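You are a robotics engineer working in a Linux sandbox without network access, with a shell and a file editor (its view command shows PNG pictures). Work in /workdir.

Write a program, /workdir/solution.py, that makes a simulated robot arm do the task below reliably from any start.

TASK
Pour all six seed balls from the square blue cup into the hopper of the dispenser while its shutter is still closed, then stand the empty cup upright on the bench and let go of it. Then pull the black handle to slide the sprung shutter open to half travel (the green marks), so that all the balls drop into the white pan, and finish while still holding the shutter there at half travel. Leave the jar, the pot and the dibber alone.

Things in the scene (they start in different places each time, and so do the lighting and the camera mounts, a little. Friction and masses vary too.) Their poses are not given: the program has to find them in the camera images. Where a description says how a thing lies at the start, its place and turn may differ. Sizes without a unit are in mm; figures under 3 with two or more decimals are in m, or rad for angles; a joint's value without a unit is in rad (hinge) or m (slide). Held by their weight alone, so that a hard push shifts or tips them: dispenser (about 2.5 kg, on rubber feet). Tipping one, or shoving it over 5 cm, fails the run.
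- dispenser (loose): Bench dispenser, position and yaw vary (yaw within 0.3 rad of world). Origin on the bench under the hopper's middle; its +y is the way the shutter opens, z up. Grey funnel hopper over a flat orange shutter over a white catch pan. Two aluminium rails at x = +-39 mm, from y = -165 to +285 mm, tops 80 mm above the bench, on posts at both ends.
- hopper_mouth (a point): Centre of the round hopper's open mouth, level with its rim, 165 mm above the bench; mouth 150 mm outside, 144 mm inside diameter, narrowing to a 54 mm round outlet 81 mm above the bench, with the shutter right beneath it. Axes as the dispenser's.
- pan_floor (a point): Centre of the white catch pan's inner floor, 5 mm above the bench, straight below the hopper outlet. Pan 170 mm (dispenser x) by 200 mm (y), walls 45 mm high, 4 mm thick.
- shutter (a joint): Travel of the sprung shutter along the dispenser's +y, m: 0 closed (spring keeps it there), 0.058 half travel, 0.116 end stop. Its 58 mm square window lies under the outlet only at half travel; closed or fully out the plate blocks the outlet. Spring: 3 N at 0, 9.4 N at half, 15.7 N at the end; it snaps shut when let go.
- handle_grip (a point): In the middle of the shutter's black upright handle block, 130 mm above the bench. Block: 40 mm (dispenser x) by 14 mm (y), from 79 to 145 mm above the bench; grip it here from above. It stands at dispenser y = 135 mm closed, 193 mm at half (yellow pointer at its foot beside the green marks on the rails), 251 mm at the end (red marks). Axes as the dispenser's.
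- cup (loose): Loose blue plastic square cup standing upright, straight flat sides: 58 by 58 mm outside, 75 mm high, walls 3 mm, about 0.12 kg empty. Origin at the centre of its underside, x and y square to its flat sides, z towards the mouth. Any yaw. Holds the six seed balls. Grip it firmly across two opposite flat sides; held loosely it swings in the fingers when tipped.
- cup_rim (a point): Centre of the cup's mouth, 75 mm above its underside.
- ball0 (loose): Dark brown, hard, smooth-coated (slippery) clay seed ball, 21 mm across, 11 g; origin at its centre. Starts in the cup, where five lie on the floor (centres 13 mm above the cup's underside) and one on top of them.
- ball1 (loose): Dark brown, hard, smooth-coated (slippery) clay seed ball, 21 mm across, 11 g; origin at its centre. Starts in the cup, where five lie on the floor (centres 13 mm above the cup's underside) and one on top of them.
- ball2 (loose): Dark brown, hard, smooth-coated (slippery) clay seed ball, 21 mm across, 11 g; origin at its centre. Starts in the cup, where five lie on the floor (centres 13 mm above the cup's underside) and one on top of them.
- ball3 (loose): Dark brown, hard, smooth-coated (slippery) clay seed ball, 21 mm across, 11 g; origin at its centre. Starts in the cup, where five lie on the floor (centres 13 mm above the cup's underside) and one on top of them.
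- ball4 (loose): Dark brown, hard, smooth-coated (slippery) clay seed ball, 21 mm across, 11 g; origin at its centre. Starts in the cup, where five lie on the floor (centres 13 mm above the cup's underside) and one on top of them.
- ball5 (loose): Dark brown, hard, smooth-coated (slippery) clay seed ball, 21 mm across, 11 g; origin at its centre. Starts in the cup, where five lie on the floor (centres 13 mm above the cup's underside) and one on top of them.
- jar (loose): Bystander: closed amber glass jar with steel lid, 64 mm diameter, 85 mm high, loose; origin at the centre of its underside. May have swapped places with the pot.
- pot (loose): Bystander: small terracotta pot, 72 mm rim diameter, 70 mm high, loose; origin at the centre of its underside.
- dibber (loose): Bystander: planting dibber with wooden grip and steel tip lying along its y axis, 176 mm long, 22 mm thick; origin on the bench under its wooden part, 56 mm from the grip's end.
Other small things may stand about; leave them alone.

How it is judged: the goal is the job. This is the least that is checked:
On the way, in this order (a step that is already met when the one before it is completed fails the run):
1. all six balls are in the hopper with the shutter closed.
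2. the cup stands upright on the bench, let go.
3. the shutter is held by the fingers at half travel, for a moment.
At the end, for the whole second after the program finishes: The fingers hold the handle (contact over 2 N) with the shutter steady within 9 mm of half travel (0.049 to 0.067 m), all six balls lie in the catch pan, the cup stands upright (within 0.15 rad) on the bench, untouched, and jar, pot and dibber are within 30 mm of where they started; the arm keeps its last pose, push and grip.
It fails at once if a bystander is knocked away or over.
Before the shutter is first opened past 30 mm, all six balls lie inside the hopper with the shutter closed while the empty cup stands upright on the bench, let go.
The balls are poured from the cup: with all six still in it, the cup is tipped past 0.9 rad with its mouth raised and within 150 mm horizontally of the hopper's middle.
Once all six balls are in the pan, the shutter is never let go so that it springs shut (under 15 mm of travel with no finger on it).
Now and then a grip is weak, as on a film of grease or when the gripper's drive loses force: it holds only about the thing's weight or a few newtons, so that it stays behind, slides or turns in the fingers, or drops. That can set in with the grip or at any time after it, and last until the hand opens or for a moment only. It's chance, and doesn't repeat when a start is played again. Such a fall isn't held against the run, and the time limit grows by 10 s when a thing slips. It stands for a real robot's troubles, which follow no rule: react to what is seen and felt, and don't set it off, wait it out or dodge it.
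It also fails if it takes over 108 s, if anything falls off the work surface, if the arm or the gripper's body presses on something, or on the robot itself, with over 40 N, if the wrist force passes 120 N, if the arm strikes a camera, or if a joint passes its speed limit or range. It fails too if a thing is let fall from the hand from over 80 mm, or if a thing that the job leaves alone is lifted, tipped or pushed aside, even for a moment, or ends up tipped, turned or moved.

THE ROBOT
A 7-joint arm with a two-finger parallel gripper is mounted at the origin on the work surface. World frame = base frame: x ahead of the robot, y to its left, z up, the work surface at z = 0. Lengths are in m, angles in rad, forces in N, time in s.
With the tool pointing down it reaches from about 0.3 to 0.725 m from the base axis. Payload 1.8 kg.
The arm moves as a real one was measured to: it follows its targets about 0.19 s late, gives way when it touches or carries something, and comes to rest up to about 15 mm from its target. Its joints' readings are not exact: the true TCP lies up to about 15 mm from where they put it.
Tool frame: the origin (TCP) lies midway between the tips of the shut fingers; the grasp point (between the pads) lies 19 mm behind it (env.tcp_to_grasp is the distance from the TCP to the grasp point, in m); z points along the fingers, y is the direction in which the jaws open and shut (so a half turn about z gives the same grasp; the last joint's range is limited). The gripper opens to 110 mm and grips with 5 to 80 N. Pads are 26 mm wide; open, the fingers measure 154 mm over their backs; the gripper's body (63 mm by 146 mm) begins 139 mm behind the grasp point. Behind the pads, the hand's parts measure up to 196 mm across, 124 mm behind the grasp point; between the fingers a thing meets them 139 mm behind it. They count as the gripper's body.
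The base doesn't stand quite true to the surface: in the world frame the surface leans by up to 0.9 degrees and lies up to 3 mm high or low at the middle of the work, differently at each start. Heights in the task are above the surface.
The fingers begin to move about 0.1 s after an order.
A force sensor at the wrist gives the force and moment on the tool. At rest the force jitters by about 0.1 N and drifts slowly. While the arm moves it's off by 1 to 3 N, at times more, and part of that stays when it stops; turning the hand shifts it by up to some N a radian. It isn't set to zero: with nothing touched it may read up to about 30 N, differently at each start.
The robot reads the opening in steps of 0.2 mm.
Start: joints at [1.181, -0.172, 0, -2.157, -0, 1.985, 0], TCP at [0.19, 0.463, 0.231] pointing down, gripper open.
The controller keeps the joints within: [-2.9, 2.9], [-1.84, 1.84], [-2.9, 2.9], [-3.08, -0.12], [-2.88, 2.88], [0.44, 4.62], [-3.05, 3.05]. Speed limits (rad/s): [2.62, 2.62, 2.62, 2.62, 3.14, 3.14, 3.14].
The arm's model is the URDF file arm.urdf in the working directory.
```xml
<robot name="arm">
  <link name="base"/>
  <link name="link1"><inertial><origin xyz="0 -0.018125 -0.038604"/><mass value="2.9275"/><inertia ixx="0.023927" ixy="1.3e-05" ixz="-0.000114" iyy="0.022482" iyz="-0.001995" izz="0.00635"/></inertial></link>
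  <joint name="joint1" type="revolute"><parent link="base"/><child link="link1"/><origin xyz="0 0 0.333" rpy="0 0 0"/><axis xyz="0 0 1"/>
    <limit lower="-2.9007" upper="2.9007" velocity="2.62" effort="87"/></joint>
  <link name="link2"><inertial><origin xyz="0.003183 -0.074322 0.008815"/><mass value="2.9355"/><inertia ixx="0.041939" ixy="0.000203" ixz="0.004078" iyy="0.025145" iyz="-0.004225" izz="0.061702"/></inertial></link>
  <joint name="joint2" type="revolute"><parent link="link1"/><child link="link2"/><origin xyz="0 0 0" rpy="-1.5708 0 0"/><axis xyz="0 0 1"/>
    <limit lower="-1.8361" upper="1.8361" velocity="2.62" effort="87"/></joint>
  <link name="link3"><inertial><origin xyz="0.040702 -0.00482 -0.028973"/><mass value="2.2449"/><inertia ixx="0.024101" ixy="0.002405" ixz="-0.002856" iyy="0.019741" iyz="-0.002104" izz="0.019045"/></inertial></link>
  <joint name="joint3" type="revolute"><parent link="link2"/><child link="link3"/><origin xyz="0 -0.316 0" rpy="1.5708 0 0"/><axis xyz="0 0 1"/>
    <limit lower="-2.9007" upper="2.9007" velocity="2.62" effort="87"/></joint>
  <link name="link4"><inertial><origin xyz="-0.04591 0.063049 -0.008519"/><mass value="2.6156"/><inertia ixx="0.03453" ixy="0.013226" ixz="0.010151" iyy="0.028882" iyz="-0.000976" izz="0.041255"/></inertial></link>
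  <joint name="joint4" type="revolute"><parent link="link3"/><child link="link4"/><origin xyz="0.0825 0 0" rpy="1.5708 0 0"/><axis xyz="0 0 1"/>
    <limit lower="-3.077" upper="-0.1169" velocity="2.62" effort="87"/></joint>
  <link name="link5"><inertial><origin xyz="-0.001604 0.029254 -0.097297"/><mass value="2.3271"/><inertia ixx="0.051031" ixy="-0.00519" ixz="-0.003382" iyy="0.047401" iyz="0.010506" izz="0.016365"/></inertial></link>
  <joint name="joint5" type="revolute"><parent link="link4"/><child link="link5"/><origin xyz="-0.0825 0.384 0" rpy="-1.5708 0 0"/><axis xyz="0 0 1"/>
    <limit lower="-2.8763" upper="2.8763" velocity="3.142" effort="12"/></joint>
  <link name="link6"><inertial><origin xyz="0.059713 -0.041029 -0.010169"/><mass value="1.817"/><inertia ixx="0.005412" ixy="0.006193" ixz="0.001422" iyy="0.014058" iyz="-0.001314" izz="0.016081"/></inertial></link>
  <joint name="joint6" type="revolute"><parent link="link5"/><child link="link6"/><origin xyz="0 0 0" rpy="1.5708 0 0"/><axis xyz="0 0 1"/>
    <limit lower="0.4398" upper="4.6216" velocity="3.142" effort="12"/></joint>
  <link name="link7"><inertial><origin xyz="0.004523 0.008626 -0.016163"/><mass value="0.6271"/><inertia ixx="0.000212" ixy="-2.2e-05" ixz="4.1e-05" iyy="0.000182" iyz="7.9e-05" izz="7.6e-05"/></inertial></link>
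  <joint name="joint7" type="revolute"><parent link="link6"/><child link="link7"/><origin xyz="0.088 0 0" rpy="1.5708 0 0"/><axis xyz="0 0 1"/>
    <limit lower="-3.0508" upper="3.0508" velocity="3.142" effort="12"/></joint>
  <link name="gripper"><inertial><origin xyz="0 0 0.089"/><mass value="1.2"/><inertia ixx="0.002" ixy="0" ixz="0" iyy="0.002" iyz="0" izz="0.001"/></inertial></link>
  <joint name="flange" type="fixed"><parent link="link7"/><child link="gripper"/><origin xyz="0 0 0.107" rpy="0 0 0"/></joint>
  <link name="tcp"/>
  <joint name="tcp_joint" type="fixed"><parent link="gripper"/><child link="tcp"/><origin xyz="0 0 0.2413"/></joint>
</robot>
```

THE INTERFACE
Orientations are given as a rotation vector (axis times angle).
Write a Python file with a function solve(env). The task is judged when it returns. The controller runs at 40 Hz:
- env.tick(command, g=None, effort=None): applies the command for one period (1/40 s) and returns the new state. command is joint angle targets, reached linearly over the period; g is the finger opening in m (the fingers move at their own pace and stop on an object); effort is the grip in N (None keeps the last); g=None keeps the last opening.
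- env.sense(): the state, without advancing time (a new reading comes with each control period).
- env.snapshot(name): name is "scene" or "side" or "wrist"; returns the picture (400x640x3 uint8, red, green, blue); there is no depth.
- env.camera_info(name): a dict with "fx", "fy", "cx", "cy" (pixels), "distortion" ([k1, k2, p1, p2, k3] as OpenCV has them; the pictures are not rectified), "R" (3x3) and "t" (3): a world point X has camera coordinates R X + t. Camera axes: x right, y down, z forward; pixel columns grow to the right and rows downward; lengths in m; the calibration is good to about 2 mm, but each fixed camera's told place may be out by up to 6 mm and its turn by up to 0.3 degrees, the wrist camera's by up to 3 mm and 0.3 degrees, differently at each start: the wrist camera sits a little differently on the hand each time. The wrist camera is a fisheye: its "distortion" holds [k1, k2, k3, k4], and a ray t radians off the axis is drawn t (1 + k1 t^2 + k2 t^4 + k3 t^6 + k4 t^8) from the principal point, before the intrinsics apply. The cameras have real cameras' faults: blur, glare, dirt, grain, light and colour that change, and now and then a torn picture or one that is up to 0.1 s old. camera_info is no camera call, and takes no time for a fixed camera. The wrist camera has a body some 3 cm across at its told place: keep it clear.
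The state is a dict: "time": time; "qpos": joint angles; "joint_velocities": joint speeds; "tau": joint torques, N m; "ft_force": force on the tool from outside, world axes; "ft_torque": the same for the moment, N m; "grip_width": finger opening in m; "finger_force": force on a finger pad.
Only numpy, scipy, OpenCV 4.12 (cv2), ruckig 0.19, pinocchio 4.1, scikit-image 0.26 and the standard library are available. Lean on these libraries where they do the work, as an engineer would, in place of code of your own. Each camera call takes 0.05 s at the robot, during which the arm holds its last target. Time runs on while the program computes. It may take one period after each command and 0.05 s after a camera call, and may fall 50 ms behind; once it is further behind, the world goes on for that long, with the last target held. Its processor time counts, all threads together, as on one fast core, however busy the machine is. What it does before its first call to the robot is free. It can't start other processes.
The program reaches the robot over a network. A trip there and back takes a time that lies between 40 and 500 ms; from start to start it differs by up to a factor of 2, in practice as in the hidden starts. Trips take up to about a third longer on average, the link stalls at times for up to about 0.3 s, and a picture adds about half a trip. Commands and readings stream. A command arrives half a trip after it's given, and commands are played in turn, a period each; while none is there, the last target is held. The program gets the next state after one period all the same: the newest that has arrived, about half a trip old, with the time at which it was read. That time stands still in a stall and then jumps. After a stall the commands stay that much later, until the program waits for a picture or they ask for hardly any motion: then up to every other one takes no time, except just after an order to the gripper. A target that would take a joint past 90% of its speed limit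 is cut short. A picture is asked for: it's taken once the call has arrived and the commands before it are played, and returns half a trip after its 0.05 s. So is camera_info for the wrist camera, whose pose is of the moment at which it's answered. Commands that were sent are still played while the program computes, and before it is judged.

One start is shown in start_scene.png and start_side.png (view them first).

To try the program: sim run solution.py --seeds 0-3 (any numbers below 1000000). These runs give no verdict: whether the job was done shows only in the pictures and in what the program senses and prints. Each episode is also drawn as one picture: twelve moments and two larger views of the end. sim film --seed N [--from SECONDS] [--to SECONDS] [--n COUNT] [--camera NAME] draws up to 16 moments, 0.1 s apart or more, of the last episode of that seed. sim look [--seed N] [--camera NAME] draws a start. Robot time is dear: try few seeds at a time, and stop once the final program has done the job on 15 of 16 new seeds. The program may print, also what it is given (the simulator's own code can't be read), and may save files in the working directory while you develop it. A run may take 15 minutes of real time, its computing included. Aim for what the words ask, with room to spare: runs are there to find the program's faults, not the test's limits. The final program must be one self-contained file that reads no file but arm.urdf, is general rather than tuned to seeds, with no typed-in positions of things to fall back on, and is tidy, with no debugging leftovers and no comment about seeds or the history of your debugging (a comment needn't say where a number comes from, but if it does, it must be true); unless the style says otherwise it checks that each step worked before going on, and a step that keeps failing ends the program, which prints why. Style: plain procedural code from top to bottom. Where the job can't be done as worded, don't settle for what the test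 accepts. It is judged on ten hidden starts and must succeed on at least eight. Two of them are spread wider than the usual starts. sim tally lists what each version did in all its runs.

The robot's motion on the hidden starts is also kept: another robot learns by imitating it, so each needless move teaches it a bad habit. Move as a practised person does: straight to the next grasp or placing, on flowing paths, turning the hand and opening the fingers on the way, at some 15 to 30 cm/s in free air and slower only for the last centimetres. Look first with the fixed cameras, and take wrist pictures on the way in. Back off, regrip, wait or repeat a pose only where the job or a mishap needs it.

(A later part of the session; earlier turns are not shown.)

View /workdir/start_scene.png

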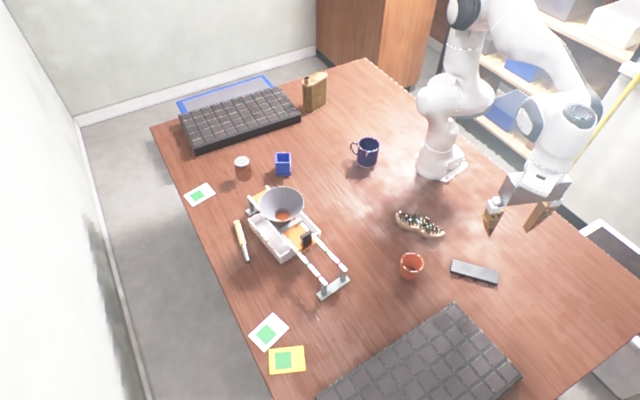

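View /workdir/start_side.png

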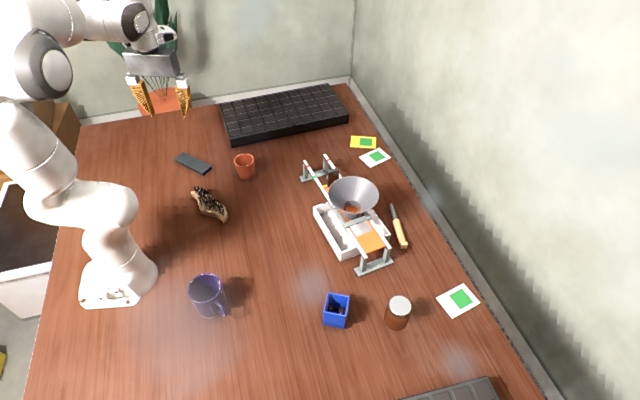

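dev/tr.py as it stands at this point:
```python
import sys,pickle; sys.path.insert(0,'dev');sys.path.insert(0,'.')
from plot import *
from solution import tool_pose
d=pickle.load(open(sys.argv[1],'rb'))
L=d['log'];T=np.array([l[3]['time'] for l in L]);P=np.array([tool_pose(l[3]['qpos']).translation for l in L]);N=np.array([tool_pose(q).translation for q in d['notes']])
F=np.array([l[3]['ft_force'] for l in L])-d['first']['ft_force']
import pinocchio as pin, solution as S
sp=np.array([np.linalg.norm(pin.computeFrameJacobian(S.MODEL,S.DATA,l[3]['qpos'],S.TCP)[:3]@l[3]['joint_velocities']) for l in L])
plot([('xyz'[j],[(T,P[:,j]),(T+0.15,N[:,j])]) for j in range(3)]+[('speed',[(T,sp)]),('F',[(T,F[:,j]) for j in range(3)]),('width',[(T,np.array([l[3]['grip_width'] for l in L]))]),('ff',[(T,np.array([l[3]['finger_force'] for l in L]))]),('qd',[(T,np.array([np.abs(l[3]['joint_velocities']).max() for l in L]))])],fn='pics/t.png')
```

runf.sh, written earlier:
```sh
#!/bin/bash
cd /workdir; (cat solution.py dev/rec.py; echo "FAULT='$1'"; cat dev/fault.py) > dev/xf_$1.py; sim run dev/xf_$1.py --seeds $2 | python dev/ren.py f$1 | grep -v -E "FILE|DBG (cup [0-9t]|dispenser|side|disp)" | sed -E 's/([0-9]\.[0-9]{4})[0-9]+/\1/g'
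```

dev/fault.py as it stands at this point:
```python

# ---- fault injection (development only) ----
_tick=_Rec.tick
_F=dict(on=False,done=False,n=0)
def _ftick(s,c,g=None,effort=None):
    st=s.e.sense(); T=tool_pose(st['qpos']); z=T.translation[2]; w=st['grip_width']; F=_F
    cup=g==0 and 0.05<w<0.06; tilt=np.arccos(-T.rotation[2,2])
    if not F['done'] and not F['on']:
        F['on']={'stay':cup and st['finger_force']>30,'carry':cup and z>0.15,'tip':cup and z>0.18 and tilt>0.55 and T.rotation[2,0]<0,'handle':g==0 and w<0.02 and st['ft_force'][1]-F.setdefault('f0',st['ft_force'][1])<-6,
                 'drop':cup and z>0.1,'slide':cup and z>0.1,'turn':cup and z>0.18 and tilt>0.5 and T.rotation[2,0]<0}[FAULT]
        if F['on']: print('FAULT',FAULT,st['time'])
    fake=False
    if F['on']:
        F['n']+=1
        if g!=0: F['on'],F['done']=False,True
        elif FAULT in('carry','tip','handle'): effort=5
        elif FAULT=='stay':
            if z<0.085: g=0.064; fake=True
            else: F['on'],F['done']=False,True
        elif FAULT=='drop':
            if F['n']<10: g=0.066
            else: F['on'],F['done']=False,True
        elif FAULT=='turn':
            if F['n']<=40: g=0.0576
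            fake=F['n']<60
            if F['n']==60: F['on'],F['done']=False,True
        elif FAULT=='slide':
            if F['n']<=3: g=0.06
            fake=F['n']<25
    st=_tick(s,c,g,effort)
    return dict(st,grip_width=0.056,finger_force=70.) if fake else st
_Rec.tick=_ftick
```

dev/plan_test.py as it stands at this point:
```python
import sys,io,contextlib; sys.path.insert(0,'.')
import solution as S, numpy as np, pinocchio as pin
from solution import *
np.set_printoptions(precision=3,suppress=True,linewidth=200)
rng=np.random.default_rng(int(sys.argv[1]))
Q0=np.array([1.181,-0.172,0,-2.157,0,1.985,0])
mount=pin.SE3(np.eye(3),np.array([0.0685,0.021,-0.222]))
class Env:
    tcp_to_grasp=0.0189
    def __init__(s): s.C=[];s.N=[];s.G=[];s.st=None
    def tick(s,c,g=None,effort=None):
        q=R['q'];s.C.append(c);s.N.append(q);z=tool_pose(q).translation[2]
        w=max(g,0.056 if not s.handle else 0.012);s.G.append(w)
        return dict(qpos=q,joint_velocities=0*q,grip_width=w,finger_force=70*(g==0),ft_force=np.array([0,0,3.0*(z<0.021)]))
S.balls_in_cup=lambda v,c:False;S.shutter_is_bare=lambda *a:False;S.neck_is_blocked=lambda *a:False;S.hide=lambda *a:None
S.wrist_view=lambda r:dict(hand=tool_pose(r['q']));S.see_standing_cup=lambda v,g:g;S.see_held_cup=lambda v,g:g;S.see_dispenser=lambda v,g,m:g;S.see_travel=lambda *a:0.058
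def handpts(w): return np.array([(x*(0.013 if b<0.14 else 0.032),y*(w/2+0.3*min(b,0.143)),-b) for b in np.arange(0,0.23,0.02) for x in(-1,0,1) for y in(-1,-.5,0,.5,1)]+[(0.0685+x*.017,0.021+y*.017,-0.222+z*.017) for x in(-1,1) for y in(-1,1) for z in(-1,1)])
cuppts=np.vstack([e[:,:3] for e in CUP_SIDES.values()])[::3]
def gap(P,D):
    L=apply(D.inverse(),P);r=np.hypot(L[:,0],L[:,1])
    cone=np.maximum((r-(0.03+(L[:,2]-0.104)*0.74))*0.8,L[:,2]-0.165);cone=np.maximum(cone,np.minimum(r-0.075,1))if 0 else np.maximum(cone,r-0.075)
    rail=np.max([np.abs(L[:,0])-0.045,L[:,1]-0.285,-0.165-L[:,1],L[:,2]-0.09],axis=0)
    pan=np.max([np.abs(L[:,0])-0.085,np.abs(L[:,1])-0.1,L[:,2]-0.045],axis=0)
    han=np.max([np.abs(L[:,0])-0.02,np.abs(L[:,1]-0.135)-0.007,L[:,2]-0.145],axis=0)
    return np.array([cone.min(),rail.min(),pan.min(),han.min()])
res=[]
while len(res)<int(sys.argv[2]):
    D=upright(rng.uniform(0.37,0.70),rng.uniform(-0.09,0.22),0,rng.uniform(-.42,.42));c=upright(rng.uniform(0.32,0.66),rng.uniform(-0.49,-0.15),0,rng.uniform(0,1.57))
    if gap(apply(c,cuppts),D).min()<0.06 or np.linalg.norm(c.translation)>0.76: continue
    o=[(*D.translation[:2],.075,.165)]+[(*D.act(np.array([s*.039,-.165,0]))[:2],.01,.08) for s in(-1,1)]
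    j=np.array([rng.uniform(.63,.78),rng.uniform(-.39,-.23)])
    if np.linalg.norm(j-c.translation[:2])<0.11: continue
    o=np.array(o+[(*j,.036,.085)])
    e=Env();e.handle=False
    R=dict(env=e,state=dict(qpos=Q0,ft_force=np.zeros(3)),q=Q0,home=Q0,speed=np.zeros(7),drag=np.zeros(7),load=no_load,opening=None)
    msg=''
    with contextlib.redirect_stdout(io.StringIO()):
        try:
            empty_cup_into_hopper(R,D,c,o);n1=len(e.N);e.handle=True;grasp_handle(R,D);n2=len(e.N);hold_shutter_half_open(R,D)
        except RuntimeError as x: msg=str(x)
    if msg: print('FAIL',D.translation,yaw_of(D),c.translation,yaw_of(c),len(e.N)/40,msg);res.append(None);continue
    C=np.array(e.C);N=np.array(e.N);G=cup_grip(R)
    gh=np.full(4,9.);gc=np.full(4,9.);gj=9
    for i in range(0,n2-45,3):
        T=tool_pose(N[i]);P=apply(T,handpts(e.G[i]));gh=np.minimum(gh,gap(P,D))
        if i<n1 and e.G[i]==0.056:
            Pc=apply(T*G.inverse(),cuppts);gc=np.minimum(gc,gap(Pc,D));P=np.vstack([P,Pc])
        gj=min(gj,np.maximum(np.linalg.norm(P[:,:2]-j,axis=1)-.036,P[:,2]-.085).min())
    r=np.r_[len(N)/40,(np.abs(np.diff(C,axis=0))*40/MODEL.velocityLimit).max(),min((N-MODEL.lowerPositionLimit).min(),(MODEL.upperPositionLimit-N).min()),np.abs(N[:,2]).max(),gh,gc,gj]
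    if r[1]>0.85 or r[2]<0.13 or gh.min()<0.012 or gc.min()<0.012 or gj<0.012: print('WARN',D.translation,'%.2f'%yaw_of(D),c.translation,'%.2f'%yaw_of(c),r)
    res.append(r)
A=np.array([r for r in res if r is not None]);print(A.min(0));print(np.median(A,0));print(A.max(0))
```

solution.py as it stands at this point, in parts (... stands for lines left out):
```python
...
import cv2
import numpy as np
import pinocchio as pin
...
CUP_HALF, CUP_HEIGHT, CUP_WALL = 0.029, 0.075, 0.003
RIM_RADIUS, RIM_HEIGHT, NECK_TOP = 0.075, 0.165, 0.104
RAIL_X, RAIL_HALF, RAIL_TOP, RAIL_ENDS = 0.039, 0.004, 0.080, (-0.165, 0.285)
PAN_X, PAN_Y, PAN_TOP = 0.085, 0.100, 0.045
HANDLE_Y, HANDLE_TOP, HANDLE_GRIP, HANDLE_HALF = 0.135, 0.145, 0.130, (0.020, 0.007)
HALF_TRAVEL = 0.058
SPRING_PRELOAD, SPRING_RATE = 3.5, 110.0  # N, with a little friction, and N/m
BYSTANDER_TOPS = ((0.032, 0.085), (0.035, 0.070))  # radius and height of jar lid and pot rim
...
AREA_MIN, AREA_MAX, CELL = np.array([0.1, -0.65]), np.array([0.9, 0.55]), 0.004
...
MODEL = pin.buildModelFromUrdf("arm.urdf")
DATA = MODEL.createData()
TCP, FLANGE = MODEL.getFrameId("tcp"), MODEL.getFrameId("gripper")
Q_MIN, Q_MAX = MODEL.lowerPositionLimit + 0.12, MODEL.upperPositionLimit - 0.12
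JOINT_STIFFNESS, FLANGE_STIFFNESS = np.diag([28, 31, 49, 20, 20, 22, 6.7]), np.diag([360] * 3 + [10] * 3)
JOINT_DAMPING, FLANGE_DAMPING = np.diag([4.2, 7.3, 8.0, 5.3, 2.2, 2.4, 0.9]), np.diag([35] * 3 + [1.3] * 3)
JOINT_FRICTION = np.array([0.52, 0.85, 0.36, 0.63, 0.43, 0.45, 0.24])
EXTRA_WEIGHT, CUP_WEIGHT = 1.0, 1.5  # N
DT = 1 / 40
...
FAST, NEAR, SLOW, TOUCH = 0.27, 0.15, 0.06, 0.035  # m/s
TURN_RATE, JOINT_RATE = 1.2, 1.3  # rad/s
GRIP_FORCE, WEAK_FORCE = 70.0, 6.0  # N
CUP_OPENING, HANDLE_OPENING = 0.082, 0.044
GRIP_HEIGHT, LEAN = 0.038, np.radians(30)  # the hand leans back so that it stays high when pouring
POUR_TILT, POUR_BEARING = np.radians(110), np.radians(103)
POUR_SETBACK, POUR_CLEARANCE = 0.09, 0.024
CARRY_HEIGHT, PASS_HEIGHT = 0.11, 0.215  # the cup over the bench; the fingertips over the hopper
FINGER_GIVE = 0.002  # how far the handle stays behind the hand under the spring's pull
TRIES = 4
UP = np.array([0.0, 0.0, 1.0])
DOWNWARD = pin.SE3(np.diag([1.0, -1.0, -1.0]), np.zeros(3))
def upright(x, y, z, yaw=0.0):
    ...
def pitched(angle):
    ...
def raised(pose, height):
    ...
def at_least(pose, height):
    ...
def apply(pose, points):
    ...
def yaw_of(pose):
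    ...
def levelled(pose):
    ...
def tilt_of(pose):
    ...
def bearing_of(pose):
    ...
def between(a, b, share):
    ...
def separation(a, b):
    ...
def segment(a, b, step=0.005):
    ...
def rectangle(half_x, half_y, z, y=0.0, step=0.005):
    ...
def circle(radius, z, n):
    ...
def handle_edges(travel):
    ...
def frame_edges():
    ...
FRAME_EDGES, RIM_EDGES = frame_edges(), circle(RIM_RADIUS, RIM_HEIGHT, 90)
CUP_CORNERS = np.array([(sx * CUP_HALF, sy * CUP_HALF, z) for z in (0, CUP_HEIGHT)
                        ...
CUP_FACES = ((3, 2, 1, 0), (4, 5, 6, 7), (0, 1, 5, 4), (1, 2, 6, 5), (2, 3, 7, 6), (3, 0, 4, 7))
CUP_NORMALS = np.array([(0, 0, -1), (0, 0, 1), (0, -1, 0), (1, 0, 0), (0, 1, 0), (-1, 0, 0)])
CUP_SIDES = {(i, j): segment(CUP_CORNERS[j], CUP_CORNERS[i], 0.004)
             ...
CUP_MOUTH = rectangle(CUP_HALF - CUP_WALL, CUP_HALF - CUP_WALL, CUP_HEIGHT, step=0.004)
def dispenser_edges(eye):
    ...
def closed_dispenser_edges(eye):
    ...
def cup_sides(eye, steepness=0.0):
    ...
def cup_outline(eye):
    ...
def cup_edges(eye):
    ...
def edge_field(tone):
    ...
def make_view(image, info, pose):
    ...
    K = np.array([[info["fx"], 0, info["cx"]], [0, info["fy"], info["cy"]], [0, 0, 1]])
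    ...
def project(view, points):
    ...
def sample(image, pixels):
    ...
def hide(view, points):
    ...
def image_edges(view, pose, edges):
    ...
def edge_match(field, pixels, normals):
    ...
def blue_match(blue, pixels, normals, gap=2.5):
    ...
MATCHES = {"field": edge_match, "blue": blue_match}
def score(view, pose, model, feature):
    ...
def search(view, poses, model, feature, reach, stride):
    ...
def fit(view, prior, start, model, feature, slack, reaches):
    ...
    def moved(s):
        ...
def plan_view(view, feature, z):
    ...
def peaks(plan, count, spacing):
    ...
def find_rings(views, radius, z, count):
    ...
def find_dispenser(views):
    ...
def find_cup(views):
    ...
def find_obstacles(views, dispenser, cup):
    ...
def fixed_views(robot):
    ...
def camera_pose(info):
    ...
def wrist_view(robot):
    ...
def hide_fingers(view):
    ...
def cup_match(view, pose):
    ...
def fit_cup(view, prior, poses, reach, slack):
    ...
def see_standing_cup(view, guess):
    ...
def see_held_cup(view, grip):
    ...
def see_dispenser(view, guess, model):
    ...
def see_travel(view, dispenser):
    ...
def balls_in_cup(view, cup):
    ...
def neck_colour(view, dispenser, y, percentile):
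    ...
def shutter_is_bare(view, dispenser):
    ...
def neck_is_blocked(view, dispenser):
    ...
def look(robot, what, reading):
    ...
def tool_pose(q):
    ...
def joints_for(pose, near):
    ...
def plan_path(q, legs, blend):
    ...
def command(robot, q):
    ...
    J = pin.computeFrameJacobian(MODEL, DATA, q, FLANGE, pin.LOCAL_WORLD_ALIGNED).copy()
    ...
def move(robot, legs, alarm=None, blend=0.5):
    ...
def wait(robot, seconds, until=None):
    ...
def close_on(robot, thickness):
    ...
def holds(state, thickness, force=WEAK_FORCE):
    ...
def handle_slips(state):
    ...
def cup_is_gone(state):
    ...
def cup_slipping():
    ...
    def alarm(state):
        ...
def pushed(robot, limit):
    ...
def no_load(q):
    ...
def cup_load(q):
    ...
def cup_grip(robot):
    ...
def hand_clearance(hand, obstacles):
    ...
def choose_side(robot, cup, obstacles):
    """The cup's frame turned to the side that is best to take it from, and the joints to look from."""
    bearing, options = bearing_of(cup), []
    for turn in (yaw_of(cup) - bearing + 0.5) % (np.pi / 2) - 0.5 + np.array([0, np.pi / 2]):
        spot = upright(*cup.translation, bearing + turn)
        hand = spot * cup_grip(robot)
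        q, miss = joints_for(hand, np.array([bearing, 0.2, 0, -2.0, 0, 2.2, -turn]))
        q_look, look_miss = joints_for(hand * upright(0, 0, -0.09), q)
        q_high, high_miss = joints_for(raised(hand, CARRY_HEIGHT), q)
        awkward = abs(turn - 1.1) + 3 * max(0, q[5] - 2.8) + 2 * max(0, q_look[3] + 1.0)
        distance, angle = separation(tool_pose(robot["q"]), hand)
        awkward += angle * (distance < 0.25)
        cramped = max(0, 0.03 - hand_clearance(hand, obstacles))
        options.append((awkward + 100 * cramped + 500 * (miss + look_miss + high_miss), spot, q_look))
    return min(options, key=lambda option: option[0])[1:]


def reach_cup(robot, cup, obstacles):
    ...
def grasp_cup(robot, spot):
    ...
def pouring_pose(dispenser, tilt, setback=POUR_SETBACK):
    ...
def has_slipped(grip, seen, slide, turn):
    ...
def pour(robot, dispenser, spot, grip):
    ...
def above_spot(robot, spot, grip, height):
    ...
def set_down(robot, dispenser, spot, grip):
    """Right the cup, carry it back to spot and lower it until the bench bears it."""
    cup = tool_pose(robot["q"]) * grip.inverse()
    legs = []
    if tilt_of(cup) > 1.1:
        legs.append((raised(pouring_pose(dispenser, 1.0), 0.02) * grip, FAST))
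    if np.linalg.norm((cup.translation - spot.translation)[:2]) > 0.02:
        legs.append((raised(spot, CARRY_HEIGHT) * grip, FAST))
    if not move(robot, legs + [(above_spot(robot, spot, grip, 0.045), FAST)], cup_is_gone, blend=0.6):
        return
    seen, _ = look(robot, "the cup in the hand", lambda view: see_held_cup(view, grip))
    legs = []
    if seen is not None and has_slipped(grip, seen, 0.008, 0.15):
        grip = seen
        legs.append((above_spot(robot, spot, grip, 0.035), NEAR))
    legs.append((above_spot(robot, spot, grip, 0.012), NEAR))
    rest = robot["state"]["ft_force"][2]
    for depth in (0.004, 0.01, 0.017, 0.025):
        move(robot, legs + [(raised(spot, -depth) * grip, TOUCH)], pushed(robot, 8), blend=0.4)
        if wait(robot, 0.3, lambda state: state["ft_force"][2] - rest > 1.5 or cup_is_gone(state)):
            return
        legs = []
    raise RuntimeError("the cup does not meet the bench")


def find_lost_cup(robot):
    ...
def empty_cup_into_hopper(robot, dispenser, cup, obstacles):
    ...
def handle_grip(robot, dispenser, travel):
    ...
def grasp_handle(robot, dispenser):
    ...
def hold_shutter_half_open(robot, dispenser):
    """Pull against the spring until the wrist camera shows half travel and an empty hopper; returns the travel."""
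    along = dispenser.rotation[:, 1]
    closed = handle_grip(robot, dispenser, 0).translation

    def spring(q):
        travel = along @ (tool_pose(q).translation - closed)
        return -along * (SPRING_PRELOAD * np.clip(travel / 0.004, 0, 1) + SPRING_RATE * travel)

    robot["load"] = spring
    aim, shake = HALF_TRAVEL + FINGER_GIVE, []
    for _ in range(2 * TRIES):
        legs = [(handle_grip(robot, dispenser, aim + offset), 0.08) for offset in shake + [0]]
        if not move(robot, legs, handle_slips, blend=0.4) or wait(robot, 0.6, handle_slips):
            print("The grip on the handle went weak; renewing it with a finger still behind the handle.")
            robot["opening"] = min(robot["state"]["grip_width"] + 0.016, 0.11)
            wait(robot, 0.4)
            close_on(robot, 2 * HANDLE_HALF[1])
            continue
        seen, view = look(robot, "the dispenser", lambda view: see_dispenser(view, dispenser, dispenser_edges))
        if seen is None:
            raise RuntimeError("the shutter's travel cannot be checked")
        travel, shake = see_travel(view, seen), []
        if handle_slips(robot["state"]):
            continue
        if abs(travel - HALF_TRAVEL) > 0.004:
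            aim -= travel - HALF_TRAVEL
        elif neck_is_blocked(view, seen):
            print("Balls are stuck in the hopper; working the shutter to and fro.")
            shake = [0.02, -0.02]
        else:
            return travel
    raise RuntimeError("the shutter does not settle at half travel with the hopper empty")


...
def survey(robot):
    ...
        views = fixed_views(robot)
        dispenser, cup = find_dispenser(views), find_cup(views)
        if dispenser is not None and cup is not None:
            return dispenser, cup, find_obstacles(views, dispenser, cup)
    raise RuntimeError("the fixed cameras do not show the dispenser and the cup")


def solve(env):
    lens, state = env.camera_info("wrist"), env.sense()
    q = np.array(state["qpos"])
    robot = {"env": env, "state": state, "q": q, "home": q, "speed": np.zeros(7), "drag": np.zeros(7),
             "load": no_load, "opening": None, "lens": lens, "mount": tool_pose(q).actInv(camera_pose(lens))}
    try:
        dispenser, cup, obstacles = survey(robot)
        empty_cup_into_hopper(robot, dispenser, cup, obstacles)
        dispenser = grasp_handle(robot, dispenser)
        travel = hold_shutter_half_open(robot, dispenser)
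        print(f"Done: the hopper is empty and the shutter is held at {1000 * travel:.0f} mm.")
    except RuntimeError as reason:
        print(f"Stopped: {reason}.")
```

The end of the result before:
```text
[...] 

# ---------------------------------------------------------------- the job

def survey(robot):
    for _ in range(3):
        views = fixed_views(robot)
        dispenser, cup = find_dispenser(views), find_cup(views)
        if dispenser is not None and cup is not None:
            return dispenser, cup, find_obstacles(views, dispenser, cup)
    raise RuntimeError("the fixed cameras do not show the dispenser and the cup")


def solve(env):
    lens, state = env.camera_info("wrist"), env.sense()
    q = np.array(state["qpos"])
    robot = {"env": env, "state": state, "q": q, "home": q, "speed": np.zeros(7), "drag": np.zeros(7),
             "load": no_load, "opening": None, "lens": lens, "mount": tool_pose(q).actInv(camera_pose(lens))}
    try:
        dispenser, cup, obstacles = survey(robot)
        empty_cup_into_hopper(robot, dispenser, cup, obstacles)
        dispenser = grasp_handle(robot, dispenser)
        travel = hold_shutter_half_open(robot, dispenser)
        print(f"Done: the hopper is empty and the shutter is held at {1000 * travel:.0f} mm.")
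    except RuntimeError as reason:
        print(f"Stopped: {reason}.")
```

```bash
cd /workdir; python - <<'E'
s=open('solution.py').read()
def rep(a,b):
    global s
    assert a in s,a
    s=s.replace(a,b)
rep('''            return
        legs = []
    raise RuntimeError("the cup does not meet the bench")
''','''            return
        legs = []
    print("No contact with the bench was felt, as happens when the cup slides in the fingers.")
''')
rep("q_high, high_miss =","_, high_miss =")
rep('''        awkward = abs(turn - 1.1)''','''        # Awkward are a wrist or an elbow that is nearly straight, and turning a hand that is already there.
        awkward = abs(turn - 1.1)''')
rep('''    """Pull against the spring until the wrist camera shows half travel and an empty hopper; returns the travel."""''','''    """Pull until the wrist camera shows half travel and an empty hopper; returns the travel."""''')
rep('''def solve(env):
''','''def solve(env):
    # robot["q"] is where the arm is meant to be, "drag" the way each joint's friction last acted,
    # and "load" gives the outside force on the tool that is expected at given joint angles.
''')
open('solution.py','w').write(s)
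s=open('dev/fault.py').read()
s=s.replace("'drop':cup","'partial':cup and z>0.03,'drop':cup").replace("        elif FAULT=='stay':","        elif FAULT=='partial': effort=20\n        elif FAULT=='stay':")
open('dev/fault.py','w').write(s)
E
sed -i 's/return dict(qpos=q,/return dict(time=len(s.C)\/40,qpos=q,/' dev/plan_test.py; OMP_NUM_THREADS=1 python dev/plan_test.py 1 200 | tail -8; dev/runf.sh partial 24; python dev/tr.py data/fpartial_24.pkl
```

View /workdir/pics/t.png

```text
WARN [0.637 0.016 0.   ] 0.04 [ 0.387 -0.151  0.   ] 0.38 [20.425  0.8    0.12   0.083  0.031  0.08   0.103  0.032  0.021  0.062  0.085  0.122  0.183]
WARN [0.7   0.206 0.   ] 0.14 [ 0.424 -0.276  0.   ] 0.55 [23.225  0.988  0.54   0.062  0.029  0.086  0.131  0.031  0.022  0.071  0.114  0.118  0.211]
WARN [0.661 0.122 0.   ] 0.08 [ 0.658 -0.272  0.   ] 0.61 [21.65   0.537  0.92   0.02   0.03   0.08   0.128  0.032  0.021  0.06   0.108  0.119  0.002]
[20.125  0.378  0.12   0.017  0.028  0.051  0.054  0.031  0.019  0.036  0.061  0.105  0.002]
[22.3    0.489  0.561  0.063  0.031  0.083  0.128  0.032  0.021  0.063  0.109  0.119  0.116]
[25.825  0.988  0.92   0.124  0.031  0.087  0.132  0.04   0.022  0.082  0.126  0.128  0.257]
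seed 24: ran (43.07 s, 0.28 s of it while the program computed)
  peaks (forces smoothed over 0.04 s; joint_speed as a share of its limit): {'wrist_N': 10.08, 'joint_speed': 0.38}
  printed:
    FAULT partial 7.9583
    The cup slipped or is not empty; going for it again.
    The cup slipped or is not empty; going for it again.
    Done: the hopper is empty and the shutter is held at 58 mm.
seed 24 drawn, picture: /workdir/pics/film_53_24.png
1 run
```

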